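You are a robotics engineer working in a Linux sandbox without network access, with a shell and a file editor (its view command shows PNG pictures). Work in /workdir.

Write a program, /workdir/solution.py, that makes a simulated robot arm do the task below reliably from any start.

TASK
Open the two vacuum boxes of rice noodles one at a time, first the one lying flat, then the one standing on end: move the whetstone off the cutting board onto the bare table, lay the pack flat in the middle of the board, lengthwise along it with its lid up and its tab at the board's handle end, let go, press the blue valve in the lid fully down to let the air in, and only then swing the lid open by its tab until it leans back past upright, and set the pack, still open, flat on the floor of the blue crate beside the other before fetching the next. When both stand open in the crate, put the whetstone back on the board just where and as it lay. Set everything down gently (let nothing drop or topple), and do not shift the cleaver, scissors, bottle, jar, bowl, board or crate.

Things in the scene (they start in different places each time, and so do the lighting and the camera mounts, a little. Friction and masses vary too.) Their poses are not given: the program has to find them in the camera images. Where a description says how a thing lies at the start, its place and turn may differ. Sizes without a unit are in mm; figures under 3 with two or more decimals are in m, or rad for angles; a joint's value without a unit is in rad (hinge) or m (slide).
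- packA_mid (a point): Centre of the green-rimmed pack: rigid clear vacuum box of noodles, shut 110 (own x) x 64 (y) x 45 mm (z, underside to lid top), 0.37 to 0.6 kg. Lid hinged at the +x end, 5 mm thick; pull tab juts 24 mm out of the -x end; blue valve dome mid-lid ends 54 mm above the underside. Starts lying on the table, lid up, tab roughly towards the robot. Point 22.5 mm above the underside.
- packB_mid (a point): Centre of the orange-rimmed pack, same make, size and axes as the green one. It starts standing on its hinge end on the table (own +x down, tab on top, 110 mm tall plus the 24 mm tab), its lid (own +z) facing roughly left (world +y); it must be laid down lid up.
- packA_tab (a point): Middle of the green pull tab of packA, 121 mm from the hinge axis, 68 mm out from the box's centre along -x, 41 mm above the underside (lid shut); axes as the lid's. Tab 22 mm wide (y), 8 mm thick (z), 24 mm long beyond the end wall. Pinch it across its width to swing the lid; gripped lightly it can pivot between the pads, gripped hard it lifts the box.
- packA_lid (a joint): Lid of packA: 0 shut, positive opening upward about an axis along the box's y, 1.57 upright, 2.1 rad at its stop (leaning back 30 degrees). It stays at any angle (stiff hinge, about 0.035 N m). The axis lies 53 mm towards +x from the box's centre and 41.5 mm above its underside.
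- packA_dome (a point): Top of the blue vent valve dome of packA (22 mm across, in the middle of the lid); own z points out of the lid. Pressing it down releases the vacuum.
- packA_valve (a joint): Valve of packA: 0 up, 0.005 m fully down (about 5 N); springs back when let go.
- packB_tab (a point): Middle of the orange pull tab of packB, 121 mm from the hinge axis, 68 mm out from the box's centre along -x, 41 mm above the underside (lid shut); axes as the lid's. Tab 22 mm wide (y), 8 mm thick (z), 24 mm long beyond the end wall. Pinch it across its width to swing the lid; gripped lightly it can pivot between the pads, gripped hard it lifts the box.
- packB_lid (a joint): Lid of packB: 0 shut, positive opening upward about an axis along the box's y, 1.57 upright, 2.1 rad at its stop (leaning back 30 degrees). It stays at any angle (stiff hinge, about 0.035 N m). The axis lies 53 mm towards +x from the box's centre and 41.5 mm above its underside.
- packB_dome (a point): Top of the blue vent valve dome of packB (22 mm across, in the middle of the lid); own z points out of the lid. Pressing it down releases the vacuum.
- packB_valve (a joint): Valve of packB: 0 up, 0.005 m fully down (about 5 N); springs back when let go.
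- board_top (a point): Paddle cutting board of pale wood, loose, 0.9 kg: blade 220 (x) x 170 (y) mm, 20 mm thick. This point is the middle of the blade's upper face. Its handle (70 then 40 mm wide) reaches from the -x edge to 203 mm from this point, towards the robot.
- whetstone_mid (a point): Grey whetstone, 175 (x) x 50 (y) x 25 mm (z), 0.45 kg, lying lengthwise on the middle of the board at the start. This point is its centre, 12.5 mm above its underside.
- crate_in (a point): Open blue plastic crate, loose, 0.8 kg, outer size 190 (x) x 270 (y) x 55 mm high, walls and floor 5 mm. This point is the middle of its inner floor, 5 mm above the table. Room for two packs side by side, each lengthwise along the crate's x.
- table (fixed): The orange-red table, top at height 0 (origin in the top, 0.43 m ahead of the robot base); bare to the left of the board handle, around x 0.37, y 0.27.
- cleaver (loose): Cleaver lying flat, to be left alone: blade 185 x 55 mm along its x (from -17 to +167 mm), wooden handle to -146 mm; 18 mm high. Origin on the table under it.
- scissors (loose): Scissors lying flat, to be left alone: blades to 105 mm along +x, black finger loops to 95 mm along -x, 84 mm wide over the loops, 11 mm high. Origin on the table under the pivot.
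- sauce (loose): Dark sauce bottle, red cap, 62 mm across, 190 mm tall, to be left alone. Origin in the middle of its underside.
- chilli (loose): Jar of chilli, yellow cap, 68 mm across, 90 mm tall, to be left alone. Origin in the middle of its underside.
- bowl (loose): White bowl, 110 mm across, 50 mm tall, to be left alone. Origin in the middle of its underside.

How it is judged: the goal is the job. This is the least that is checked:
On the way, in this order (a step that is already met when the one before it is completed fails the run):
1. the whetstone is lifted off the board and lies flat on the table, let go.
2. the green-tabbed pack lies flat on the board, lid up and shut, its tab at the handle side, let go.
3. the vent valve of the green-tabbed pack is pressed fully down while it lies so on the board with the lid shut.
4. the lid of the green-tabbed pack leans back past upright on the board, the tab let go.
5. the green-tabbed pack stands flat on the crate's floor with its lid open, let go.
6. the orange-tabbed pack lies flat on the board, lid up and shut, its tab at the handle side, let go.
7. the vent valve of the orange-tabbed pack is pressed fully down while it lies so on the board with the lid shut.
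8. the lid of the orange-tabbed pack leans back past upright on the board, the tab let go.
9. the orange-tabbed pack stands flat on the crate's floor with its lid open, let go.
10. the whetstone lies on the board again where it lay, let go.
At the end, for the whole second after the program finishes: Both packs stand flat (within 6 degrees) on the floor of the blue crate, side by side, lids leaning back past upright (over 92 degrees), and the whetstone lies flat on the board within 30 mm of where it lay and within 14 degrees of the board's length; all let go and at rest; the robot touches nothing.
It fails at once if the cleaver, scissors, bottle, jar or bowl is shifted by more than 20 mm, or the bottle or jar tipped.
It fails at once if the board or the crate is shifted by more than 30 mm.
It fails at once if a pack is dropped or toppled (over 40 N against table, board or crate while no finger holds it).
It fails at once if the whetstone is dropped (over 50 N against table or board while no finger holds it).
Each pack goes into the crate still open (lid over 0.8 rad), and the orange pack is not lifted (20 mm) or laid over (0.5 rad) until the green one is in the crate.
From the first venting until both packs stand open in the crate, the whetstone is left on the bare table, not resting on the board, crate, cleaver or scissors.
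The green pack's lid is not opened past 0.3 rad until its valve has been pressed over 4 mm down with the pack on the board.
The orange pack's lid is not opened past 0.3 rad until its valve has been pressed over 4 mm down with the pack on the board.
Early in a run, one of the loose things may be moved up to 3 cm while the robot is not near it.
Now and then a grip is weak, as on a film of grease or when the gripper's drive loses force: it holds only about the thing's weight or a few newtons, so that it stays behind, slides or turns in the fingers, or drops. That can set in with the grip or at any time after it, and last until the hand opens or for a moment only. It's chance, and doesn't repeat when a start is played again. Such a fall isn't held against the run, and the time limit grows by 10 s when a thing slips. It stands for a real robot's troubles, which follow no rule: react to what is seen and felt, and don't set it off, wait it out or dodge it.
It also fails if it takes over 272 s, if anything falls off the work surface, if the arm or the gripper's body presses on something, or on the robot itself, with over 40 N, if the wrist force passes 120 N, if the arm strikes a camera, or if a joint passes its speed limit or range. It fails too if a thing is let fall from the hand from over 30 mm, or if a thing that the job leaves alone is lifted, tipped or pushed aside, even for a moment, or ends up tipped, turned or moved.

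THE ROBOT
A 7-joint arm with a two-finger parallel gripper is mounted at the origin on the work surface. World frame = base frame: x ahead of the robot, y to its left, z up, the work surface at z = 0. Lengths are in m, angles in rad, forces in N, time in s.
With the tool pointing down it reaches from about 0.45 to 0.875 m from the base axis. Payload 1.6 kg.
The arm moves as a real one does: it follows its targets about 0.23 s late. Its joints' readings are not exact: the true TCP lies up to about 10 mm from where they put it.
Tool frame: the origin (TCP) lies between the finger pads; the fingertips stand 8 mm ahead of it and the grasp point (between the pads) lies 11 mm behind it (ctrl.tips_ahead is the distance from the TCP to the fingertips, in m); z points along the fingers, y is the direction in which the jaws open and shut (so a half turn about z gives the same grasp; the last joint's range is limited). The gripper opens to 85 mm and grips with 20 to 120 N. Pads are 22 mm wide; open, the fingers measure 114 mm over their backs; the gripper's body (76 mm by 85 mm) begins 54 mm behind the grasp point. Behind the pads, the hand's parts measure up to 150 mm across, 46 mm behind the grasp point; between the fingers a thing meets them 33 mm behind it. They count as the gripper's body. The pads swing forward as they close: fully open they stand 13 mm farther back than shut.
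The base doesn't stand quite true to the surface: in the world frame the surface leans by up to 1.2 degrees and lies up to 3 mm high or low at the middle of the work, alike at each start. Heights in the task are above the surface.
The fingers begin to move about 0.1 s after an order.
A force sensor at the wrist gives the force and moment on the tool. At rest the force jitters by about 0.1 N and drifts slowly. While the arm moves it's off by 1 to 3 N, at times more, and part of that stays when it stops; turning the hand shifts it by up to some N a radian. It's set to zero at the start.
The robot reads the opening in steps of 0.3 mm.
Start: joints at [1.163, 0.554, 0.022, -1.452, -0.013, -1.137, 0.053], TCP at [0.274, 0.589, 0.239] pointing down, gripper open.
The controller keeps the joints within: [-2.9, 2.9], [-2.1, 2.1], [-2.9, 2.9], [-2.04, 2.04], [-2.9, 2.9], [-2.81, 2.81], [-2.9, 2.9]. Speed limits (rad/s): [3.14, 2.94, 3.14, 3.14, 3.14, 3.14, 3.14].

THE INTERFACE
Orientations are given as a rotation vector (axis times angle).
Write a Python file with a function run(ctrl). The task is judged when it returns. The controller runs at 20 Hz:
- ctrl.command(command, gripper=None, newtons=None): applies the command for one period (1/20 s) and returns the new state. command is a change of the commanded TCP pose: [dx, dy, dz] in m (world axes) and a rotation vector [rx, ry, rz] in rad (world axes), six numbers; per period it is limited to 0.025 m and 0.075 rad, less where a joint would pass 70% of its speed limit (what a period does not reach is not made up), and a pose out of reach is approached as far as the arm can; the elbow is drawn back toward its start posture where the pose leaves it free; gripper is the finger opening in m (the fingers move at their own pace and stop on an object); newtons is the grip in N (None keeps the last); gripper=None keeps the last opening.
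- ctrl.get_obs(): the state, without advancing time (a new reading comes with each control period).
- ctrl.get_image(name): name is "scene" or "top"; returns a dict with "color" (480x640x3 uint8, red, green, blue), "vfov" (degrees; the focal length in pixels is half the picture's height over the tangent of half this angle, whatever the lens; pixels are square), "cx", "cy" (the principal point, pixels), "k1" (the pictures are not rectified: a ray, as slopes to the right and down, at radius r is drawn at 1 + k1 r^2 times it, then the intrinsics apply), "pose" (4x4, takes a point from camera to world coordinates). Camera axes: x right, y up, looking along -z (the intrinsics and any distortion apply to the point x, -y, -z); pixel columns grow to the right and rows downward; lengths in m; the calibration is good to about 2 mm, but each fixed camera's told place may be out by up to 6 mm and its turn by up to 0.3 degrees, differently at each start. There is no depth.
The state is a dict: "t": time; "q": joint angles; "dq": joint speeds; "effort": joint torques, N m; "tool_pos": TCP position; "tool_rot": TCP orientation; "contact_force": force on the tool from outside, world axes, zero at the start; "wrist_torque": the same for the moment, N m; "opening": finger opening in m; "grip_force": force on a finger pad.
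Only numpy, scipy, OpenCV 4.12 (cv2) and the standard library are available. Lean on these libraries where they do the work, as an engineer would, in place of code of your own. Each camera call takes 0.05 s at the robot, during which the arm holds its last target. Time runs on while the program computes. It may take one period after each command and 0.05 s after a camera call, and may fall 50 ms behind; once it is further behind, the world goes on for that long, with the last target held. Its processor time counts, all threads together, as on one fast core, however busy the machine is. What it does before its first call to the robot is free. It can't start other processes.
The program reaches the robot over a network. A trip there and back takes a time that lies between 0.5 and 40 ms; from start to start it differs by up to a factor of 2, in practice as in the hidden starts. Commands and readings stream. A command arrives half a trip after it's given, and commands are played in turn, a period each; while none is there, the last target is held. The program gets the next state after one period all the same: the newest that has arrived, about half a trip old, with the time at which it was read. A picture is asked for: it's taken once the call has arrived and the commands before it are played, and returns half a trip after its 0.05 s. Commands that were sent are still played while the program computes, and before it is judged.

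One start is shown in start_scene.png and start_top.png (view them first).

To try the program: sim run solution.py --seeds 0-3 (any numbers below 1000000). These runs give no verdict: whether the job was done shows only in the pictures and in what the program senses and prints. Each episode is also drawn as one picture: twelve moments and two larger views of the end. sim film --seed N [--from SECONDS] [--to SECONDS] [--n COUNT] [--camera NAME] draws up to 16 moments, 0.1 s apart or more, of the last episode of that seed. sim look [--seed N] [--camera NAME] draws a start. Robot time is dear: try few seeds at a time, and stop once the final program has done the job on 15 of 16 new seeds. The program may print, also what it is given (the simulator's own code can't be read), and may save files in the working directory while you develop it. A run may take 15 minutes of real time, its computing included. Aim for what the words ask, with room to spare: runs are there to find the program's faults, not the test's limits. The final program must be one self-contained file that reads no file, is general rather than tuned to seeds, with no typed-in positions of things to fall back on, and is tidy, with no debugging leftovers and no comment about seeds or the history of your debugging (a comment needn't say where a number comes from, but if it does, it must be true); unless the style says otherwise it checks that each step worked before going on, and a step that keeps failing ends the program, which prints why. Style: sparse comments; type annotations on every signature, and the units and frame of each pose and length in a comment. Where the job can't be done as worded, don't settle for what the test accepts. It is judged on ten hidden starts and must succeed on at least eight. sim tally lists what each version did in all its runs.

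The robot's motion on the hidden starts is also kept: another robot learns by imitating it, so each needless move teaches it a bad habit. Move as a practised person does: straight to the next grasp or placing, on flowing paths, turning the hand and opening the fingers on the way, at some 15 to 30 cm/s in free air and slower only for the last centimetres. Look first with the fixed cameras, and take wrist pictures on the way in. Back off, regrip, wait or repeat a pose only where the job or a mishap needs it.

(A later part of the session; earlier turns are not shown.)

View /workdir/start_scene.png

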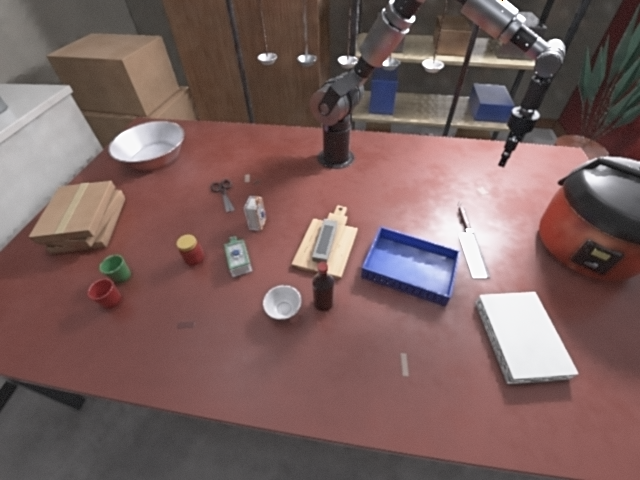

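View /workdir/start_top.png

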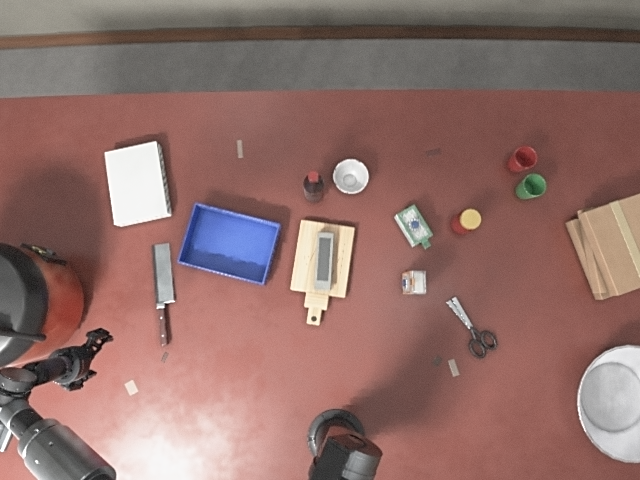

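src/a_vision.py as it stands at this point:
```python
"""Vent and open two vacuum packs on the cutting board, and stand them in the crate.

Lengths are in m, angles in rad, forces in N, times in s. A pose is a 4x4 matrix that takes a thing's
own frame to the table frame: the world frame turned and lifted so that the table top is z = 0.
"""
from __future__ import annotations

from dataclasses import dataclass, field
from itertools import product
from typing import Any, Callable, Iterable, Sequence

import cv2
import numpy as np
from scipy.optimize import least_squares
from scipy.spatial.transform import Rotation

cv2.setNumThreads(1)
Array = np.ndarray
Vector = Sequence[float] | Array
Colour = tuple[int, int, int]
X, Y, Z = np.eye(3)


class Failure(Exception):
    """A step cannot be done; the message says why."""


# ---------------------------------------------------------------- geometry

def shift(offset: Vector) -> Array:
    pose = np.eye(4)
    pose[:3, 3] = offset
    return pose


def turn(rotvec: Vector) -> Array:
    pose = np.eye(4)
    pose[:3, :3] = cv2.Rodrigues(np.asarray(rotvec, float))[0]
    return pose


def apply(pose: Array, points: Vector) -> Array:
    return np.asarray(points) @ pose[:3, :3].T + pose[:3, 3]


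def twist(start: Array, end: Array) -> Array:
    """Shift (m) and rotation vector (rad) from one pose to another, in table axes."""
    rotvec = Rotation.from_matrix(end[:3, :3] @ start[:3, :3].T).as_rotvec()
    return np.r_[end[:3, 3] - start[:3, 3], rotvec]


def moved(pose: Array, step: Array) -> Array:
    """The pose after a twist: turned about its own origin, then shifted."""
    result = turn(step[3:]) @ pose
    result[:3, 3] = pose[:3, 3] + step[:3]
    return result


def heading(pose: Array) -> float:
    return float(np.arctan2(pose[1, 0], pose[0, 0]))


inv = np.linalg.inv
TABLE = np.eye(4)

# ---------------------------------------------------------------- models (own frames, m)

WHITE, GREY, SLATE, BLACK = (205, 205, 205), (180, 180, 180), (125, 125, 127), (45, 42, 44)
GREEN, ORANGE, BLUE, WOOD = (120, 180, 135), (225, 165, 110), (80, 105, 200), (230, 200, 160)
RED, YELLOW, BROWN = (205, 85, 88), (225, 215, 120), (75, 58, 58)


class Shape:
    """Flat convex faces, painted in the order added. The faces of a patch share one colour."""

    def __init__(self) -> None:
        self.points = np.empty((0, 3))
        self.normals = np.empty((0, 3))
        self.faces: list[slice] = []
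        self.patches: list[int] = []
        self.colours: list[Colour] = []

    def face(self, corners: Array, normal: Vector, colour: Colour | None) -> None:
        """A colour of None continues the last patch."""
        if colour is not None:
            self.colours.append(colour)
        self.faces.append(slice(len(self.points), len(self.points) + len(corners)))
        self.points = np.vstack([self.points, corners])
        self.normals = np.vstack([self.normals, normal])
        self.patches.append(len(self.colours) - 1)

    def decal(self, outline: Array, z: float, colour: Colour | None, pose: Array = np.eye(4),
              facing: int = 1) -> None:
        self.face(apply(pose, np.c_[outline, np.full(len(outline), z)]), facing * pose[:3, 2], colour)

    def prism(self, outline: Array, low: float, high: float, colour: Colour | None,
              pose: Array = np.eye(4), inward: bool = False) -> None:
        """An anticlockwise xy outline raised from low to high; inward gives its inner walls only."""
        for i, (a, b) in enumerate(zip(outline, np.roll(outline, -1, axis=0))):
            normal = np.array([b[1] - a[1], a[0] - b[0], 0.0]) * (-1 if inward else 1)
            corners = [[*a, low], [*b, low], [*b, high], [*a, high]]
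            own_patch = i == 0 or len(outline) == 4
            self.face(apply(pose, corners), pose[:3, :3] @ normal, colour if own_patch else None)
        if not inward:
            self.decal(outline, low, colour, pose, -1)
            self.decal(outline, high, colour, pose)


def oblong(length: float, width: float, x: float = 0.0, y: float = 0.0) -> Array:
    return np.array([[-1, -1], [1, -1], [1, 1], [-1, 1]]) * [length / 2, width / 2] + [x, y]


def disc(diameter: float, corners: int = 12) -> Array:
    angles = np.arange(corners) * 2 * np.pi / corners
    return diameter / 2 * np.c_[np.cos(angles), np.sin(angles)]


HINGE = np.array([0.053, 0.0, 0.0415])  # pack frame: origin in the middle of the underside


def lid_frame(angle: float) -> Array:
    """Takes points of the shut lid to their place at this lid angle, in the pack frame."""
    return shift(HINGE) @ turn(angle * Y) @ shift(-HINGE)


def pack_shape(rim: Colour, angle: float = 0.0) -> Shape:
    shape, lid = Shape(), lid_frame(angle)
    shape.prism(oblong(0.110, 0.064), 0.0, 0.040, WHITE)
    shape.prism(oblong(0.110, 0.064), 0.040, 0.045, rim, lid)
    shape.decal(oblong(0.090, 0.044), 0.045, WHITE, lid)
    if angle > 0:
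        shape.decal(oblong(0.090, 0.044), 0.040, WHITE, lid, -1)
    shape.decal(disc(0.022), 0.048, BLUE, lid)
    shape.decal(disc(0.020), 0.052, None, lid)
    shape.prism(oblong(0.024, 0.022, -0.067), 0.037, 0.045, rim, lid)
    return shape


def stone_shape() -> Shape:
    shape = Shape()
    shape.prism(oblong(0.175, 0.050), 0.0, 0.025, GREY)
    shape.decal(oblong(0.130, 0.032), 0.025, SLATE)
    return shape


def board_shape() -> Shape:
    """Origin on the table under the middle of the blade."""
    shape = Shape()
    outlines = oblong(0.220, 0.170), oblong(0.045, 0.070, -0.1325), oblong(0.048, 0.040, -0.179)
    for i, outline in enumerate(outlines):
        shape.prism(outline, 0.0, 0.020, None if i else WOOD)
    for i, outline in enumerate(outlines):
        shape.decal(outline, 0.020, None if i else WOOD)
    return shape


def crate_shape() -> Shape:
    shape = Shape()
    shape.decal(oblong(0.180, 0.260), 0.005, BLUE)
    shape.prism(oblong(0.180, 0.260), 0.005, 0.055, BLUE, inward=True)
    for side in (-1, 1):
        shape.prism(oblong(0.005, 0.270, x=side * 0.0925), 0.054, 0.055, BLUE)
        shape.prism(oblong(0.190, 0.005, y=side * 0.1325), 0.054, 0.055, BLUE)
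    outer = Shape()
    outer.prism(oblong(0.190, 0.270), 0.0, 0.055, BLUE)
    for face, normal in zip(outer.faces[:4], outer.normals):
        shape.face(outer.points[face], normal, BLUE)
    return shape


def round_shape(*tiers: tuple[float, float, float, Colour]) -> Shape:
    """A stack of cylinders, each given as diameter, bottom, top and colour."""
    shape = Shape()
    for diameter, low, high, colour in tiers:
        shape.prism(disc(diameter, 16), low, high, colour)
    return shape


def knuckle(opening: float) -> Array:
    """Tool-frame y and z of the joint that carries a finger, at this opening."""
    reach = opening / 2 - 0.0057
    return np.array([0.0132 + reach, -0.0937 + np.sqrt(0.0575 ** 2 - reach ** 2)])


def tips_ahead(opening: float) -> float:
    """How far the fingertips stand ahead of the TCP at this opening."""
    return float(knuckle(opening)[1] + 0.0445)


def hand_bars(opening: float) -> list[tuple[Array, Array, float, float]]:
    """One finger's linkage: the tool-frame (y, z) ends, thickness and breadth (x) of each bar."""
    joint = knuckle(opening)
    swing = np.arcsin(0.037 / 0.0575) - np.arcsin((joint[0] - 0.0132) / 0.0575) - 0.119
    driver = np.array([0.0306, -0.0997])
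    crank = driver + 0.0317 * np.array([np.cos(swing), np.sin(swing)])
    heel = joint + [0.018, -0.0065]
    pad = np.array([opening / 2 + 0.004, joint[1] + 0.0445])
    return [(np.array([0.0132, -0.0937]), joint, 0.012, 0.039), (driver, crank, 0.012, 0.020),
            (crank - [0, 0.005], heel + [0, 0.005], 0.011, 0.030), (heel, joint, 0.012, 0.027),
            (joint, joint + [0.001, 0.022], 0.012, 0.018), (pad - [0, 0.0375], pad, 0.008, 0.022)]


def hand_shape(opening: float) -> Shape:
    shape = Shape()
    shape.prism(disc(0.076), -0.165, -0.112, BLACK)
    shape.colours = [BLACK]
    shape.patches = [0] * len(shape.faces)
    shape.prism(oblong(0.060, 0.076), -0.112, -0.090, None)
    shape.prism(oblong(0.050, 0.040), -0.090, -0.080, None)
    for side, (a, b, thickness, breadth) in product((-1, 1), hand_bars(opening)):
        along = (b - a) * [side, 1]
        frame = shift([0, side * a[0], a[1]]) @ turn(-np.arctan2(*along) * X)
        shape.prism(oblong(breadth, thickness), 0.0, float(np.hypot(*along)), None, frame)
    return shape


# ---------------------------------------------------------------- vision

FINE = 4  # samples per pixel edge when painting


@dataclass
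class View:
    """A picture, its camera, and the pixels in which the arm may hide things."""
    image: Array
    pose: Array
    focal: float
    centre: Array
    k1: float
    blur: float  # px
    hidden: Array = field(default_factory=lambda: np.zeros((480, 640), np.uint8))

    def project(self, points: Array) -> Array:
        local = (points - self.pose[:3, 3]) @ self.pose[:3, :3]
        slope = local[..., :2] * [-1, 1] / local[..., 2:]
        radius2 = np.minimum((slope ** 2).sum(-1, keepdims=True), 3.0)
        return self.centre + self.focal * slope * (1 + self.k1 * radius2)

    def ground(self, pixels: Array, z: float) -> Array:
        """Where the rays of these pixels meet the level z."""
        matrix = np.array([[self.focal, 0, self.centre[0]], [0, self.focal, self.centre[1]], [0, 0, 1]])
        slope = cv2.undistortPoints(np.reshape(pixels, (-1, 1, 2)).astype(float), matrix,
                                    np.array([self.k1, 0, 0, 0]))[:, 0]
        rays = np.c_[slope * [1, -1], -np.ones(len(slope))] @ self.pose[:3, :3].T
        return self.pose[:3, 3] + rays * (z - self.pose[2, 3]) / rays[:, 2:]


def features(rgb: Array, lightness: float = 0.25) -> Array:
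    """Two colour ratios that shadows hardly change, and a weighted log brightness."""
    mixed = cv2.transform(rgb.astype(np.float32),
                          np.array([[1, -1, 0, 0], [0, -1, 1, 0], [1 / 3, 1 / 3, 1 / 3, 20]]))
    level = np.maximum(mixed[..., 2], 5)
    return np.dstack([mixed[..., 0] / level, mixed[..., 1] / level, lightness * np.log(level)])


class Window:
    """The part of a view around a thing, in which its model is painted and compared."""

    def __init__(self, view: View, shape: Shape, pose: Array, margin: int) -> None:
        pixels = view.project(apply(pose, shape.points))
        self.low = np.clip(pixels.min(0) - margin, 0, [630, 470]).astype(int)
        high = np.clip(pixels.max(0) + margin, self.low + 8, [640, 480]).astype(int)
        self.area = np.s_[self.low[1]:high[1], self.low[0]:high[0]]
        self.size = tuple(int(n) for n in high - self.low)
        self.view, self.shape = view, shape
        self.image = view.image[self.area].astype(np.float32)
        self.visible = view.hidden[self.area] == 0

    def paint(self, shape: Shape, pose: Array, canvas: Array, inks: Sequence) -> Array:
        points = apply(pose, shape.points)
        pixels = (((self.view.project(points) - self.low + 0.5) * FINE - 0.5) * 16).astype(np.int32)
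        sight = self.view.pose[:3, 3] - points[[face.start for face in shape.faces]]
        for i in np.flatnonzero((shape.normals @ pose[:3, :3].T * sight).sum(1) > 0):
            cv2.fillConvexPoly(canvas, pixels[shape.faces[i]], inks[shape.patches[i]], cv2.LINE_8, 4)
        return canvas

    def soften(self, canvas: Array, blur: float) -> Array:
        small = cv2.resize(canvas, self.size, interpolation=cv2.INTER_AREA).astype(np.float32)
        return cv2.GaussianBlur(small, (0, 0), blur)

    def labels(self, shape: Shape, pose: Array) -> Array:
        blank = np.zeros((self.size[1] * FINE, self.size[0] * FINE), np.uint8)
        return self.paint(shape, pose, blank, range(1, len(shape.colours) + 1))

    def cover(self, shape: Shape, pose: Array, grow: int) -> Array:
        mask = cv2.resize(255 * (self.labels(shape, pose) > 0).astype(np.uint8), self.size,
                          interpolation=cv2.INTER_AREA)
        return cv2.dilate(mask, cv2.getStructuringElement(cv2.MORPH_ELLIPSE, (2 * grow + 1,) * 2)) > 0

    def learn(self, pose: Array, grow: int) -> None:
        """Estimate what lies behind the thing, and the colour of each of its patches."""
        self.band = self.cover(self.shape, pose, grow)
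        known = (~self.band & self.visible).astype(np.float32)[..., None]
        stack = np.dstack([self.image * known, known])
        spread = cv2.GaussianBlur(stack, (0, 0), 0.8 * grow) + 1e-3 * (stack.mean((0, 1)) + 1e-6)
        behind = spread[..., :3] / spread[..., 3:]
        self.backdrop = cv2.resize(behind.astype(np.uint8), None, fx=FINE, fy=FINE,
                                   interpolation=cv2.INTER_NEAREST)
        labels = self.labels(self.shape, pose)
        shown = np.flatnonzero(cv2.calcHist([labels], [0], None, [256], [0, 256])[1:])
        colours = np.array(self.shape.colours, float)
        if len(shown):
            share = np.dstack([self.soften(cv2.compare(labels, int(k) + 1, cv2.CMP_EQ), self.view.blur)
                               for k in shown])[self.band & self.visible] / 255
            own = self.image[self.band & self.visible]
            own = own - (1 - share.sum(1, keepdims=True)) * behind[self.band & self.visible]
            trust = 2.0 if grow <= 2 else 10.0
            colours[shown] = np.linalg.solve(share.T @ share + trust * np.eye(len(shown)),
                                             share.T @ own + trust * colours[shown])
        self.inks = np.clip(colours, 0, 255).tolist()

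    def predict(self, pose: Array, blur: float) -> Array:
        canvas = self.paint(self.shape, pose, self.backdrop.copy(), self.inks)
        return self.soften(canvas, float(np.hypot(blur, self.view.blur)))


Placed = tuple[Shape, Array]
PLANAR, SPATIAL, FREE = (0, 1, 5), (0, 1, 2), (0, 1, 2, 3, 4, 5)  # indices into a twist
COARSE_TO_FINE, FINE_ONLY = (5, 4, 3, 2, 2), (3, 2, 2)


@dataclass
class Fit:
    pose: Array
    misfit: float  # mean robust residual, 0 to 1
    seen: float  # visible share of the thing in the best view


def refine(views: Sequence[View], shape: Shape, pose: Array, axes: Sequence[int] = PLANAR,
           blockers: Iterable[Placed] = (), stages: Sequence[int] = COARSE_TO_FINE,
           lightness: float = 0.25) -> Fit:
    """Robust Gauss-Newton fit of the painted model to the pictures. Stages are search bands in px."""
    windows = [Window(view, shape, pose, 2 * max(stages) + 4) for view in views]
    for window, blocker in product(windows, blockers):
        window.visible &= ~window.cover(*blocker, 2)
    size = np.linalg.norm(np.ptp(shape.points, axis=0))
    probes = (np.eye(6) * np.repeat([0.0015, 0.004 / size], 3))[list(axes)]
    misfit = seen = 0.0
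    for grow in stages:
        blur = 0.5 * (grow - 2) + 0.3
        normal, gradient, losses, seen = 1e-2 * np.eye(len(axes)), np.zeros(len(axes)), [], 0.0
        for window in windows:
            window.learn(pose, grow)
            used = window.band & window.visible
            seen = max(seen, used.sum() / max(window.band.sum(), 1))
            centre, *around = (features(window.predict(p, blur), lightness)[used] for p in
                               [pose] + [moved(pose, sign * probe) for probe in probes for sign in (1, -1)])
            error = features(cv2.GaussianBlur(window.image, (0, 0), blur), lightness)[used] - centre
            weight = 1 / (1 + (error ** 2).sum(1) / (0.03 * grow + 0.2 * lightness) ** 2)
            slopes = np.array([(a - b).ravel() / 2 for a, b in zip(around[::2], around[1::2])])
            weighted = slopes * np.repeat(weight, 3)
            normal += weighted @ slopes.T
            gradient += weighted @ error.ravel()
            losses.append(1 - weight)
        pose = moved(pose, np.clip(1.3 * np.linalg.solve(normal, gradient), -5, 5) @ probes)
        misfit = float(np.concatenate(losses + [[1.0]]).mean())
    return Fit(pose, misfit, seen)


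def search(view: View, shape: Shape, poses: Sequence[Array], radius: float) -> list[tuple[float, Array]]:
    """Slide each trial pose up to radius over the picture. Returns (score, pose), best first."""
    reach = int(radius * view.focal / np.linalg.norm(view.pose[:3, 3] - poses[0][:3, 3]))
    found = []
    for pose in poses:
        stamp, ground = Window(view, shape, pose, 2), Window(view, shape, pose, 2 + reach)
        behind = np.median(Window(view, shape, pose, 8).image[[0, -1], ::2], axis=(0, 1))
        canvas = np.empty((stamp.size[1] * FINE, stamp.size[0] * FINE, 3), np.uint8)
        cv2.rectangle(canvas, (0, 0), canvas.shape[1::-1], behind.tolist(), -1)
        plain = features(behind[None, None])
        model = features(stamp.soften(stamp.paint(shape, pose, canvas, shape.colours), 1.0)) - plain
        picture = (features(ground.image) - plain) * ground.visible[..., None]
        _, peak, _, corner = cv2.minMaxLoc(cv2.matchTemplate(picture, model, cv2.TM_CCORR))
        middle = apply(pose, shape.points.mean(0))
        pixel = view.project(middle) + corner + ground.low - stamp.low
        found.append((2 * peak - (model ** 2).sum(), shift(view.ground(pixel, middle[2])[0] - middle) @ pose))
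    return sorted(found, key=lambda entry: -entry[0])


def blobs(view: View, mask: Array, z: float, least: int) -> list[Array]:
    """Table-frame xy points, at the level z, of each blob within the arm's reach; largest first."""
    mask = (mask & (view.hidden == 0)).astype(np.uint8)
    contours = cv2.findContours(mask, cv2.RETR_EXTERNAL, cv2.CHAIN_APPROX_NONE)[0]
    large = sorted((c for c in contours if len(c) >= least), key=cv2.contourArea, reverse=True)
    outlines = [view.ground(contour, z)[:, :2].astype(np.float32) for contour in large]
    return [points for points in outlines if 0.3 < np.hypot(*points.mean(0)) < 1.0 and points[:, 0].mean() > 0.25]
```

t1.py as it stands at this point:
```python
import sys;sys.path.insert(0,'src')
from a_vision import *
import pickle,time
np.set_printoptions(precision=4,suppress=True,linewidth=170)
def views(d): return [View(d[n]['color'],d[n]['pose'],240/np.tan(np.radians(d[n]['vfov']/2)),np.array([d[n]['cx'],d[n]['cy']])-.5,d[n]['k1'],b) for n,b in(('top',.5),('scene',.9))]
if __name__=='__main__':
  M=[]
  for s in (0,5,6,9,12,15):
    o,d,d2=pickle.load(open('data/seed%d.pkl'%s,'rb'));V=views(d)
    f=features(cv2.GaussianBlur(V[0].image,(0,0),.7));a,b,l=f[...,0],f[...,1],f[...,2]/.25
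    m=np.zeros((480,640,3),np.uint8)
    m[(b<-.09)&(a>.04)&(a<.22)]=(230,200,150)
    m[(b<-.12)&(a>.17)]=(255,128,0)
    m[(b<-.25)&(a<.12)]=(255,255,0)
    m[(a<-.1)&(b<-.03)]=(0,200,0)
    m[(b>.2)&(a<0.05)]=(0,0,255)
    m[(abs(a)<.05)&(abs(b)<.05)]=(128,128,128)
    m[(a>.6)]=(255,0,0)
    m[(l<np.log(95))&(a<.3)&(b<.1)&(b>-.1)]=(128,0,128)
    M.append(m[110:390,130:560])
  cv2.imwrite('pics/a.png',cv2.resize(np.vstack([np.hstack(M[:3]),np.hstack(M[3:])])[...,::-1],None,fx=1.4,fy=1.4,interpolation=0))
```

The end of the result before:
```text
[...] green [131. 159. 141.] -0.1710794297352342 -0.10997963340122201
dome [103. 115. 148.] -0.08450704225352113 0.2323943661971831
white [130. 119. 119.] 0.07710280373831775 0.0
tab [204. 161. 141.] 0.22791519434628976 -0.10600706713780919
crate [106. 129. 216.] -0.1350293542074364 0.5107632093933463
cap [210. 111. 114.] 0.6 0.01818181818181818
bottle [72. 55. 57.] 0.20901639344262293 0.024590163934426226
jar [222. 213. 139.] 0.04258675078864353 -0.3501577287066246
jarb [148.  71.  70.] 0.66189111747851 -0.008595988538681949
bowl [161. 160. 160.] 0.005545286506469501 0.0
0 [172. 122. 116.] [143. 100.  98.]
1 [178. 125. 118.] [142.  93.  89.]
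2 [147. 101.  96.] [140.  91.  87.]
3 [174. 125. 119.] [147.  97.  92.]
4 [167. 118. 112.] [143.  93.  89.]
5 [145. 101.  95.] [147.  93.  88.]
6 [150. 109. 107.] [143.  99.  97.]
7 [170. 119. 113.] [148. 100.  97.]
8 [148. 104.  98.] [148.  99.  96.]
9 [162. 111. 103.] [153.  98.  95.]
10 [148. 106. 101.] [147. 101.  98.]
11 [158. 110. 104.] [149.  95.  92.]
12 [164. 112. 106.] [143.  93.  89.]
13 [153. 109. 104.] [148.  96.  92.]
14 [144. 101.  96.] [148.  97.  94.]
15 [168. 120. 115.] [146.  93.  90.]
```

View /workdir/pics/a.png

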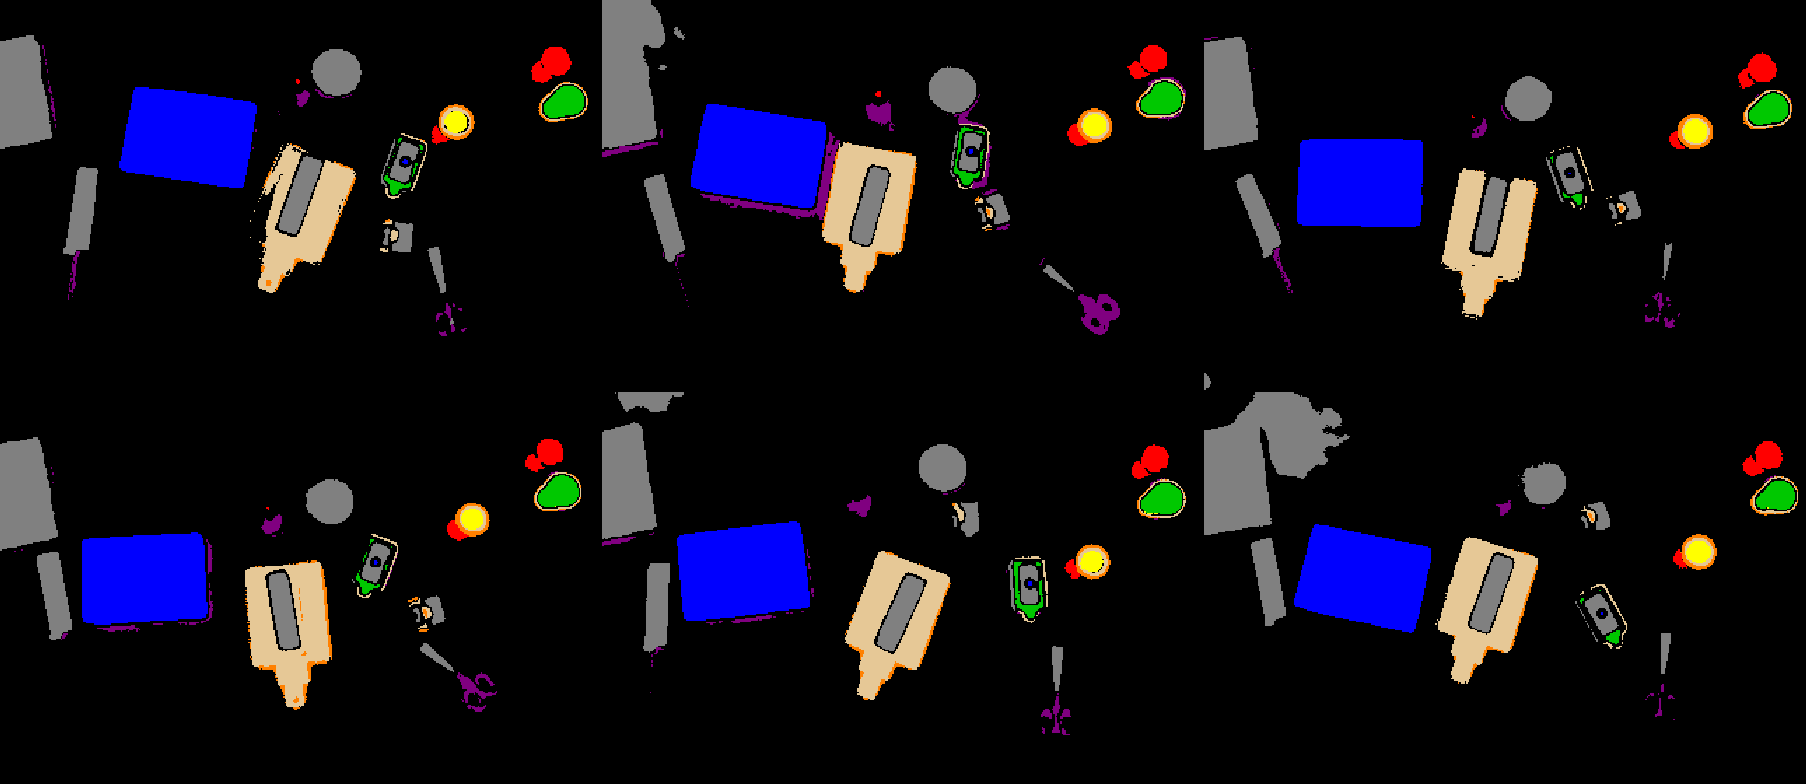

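```bash
cd /workdir; python3 - <<'E'
s=open('src/a_vision.py').read()
s=s[:s.index('def blobs(')]
s+='''def colour_spots(view: View, tint: Vector, size: float, z: float, count: int,
                 known: Iterable[Placed] = ()) -> Array:
    """Table-frame xy, at the level z, of the spots within reach that stand out most in a tint.

    The tint weighs the three features; size is the spots' radius in m.
    """
    small = cv2.resize(view.image, None, fx=0.5, fy=0.5, interpolation=cv2.INTER_AREA)
    response = features(small) @ np.float32(tint)
    sigma = max(0.35 * size * view.focal / view.pose[2, 3], 0.8)
    response = cv2.GaussianBlur(response, (0, 0), sigma) - cv2.GaussianBlur(response, (0, 0), 3 * sigma)
    taken = view.hidden > 0
    for shape, pose in known:
        window = Window(view, shape, pose, 6)
        taken[window.area] |= window.cover(shape, pose, 4)
    rows, columns = np.nonzero((response == cv2.dilate(response, np.ones((11, 11)))) & ~taken[::2, ::2])
    order = np.argsort(-response[rows, columns])
    spots = view.ground(2 * np.c_[columns, rows][order] + 0.5, z)[:, :2]
    return spots[(spots[:, 0] > 0.25) & (np.hypot(*spots.T) < 1.0) & (np.abs(spots[:, 1]) < 0.6)][:count]


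def locate(views: Sequence[View], shape: Shape, spots: Array, attitudes: Sequence[Array],
           radius: float, blockers: Sequence[Placed] = (), axes: Sequence[int] = PLANAR) -> Fit:
    """Try each attitude (a pose about the origin) near each spot and refine the likeliest."""
    trials = [entry for spot in spots for entry in
              search(views[0], shape, [shift([*spot, 0]) @ attitude for attitude in attitudes], radius)]
    if not trials:
        return Fit(np.eye(4), 1.0, 0.0)
    trials = sorted(trials, key=lambda entry: -entry[0])[:8]
    _, best = max(trials, key=lambda entry: entry[0] + search(views[1], shape, [entry[1]], 0.015)[0][0])
    return refine(views, shape, refine(views[:1], shape, best, axes, blockers, (4, 3)).pose, axes, blockers)


def headings(count: int, span: float = 2 * np.pi) -> list[Array]:
    return [turn(angle * Z) for angle in ((np.arange(count) + 0.5) / count - 0.5) * span]


STANDING = shift([-0.0225, 0, 0.055]) @ turn(np.pi / 2 * Y)
'''
open('src/a_vision.py','w').write(s)
E
cat > t2.py <<'E'
from t1 import *
SH=dict(crate=crate_shape(),board=board_shape(),stone=stone_shape(),A=pack_shape(GREEN),B=pack_shape(ORANGE),
 jar=round_shape((.066,0,.075,RED),(.068,.075,.09,YELLOW)),bottle=round_shape((.062,0,.13,BROWN),(.045,.13,.15,BROWN),(.026,.15,.172,BROWN),(.03,.172,.19,RED)),bowl=round_shape((.06,0,.01,WHITE),(.11,.04,.05,WHITE)))
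def survey(V):
    F={};T=V[0];K=lambda *n:[(SH[k],F[k].pose) for k in n]
    F['crate']=locate(V,SH['crate'],colour_spots(T,(0,1,0),.08,.03,1),headings(18,np.pi),.05)
    F['jar']=locate(V,SH['jar'],colour_spots(T,(0,-1,0),.03,.09,3,K('crate')),headings(1),.02,axes=(0,1))
    F['bottle']=locate(V,SH['bottle'],colour_spots(T,(1,0,.5),.012,.19,5,K('crate','jar')),headings(1),.02,axes=(0,1))
    F['board']=locate(V,SH['board'],colour_spots(T,(0,-1,.3),.08,.02,2,K('crate','jar')),headings(13,2.),.08,K('crate','bottle'))
    F['stone']=locate(V,SH['stone'],F['board'].pose[None,:2,3],[shift([0,0,.02])@h for h in headings(13,2.)],.05,K('bottle'))
    F['board']=refine(V,SH['board'],F['board'].pose,blockers=K('crate','bottle','stone'))
    F['bowl']=locate(V,SH['bowl'],colour_spots(T,(-1,0,1),.05,.05,5,K('crate','jar','board')),headings(1),.03,axes=(0,1))
    k=K('crate','jar','board','bowl')
    F['B']=locate(V,SH['B'],colour_spots(T,(0,-1,0),.012,.11,3,k),[h@STANDING for h in headings(20)],.04,K('jar','bowl','bottle'))
    F['A']=locate(V,SH['A'],colour_spots(T,(-1,0,-.5),.03,.045,3,k),headings(20),.05,K('jar','bowl','bottle','B'))
    return F
def draw(v,items,k=4):
    im=cv2.resize(v.image,None,fx=k,fy=k,interpolation=cv2.INTER_CUBIC)
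    for sh,p in items:
        P=apply(p,sh.points);u=(v.project(P)+.5)*k-.5
        for f,n in zip(sh.faces,sh.normals):
            if (p[:3,:3]@n)@(v.pose[:3,3]-P[f.start])>0: cv2.polylines(im,[(u[f]*16).astype(np.int32)],True,(0,255,255),1,cv2.LINE_AA,4)
    return im
if __name__=='__main__':
  R=[];M=[]
  for s in range(16):
    o,d,d2=pickle.load(open('data/seed%d.pkl'%s,'rb'));V=views(d)
    t=time.process_time();F=survey(V);t=time.process_time()-t
    print(s,'%.2f'%t,' '.join('%s(%.3f %.3f %.0f|%.2f)'%(k,*f.pose[:2,3],np.degrees(np.arctan2(-f.pose[0,1],f.pose[1,1])),f.misfit) for k,f in F.items()))
    R.append(F)
    it=[(SH[k],f.pose) for k,f in F.items()]
    if s in(0,12): M.append(np.hstack([draw(V[0],it)[520:1360,1000:2000],draw(V[1],it)[560:1400,600:1600]]))
  pickle.dump(R,open('data/F.pkl','wb'))
  cv2.imwrite('pics/a.png',np.vstack(M)[...,::-1])
E
OMP_NUM_THREADS=1 python3 t2.py
```

View /workdir/pics/a.png

```text
0 1.04 crate(0.679 0.207 -9|0.22) jar(0.696 -0.361 -0|0.24) bottle(0.791 -0.543 -0|0.38) board(0.535 -0.036 -23|0.16) stone(0.553 -0.033 -20|0.09) bowl(0.820 -0.117 -0|0.15) B(0.758 -0.629 119|0.46) A(0.620 -0.261 -21|0.18)
1 1.01 crate(0.647 0.227 2|0.24) jar(0.693 -0.359 -0|0.34) bottle(0.751 -0.608 -0|0.46) board(0.503 -0.003 3|0.23) stone(0.530 0.009 41|0.26) bowl(0.794 -0.133 -0|0.16) B(0.748 -0.632 78|0.38) A(0.451 -0.268 8|0.23)
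2 0.98 crate(0.591 0.283 -11|0.23) jar(0.674 -0.380 -0|0.33) bottle(0.752 -0.608 -0|0.46) board(0.518 0.028 -12|0.20) stone(0.533 0.030 -16|0.14) bowl(0.778 -0.114 -0|0.19) B(0.776 -0.628 154|0.23) A(0.598 -0.203 -16|0.23)
3 0.96 crate(0.648 0.250 -6|0.22) jar(0.668 -0.385 -0|0.30) bottle(0.795 -0.552 -0|0.43) board(0.472 -0.066 -12|0.19) stone(0.454 -0.064 -16|0.10) bowl(0.802 -0.119 -0|0.19) B(0.712 0.147 1|0.33) A(0.636 -0.239 -1|0.23)
4 0.98 crate(0.605 0.296 -3|0.21) jar(0.661 -0.410 -0|0.25) bottle(0.745 -0.620 -0|0.43) board(0.503 0.008 -13|0.20) stone(0.516 0.001 -17|0.13) bowl(0.730 -0.125 -0|0.13) B(0.759 -0.638 122|0.27) A(0.489 -0.270 -3|0.18)
5 1.00 crate(0.631 0.278 -10|0.21) jar(0.683 -0.447 -0|0.27) bottle(0.776 -0.526 -0|0.39) board(0.537 0.039 -11|0.17) stone(0.518 0.040 -16|0.08) bowl(0.776 -0.148 -0|0.12) B(0.761 -0.627 138|0.55) A(0.634 -0.184 -11|0.17)
6 0.96 crate(0.580 0.277 -0|0.22) jar(0.694 -0.439 -0|0.27) bottle(0.796 -0.554 -0|0.41) board(0.492 -0.006 -10|0.15) stone(0.513 -0.006 -13|0.10) bowl(0.769 -0.086 -0|0.12) B(0.696 0.261 37|0.22) A(0.605 -0.178 18|0.17)
7 1.00 crate(0.585 0.290 13|0.21) jar(0.608 -0.403 -0|0.27) bottle(0.747 -0.611 -0|0.46) board(0.477 -0.015 -14|0.19) stone(0.493 -0.020 -16|0.09) bowl(0.787 -0.121 -0|0.14) B(0.768 -0.635 140|0.32) A(0.622 -0.228 -28|0.19)
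8 0.95 crate(0.607 0.272 -6|0.23) jar(0.618 -0.454 -0|0.31) bottle(0.800 -0.549 -0|0.41) board(0.471 0.027 -1|0.19) stone(0.482 0.024 6|0.16) bowl(0.792 -0.091 -0|0.15) B(0.613 0.425 50|0.32) A(0.654 -0.180 15|0.21)
9 0.95 crate(0.584 0.316 2|0.23) jar(0.688 -0.399 -0|0.27) bottle(0.793 -0.546 -0|0.45) board(0.500 0.003 3|0.24) stone(0.476 0.020 -34|0.29) bowl(0.746 -0.098 -0|0.16) B(0.774 -0.619 157|0.53) A(0.605 -0.194 -23|0.19)
10 0.97 crate(0.584 0.277 -6|0.20) jar(0.691 -0.446 -0|0.31) bottle(0.749 -0.614 -0|0.43) board(0.528 0.010 -13|0.20) stone(0.528 -0.000 -9|0.09) bowl(0.485 -0.254 -0|0.40) B(0.766 -0.626 151|0.22) A(0.756 -0.125 -66|0.20)
11 0.96 crate(0.553 0.322 13|0.24) jar(0.625 -0.415 -0|0.29) bottle(0.777 -0.556 -0|0.51) board(0.494 0.006 -17|0.23) stone(0.485 0.039 -45|0.29) bowl(0.469 -0.232 -0|0.41) B(0.688 0.296 72|0.17) A(0.768 -0.079 -84|0.20)
12 0.99 crate(0.584 0.313 7|0.21) jar(0.605 -0.434 -0|0.26) bottle(0.784 -0.532 -0|0.45) board(0.503 -0.023 -20|0.15) stone(0.498 -0.028 -25|0.07) bowl(0.820 -0.122 -0|0.13) B(0.759 -0.625 125|0.55) A(0.560 -0.310 2|0.18)
13 0.93 crate(0.640 0.245 -15|0.21) jar(0.638 -0.374 -0|0.23) bottle(0.793 -0.550 -0|0.43) board(0.548 -0.032 -13|0.15) stone(0.532 -0.017 -18|0.14) bowl(0.795 -0.097 -0|0.12) B(0.750 -0.634 95|0.40) A(0.568 -0.234 22|0.20)
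14 0.88 crate(0.576 0.341 -4|0.22) jar(0.682 -0.385 -0|0.25) bottle(0.799 -0.541 -0|0.41) board(0.520 0.029 4|0.14) stone(0.530 0.031 6|0.12) bowl(0.879 -0.153 -0|0.12) B(0.768 -0.621 151|0.51) A(0.552 -0.250 -14|0.17)
15 0.97 crate(0.555 0.299 -11|0.19) jar(0.617 -0.420 -0|0.25) bottle(0.784 -0.554 -0|0.48) board(0.887 0.214 -2|0.05) stone(0.870 0.263 43|0.12) bowl(0.777 -0.091 -0|0.09) B(0.755 -0.626 117|0.46) A(0.484 -0.220 29|0.16)
```

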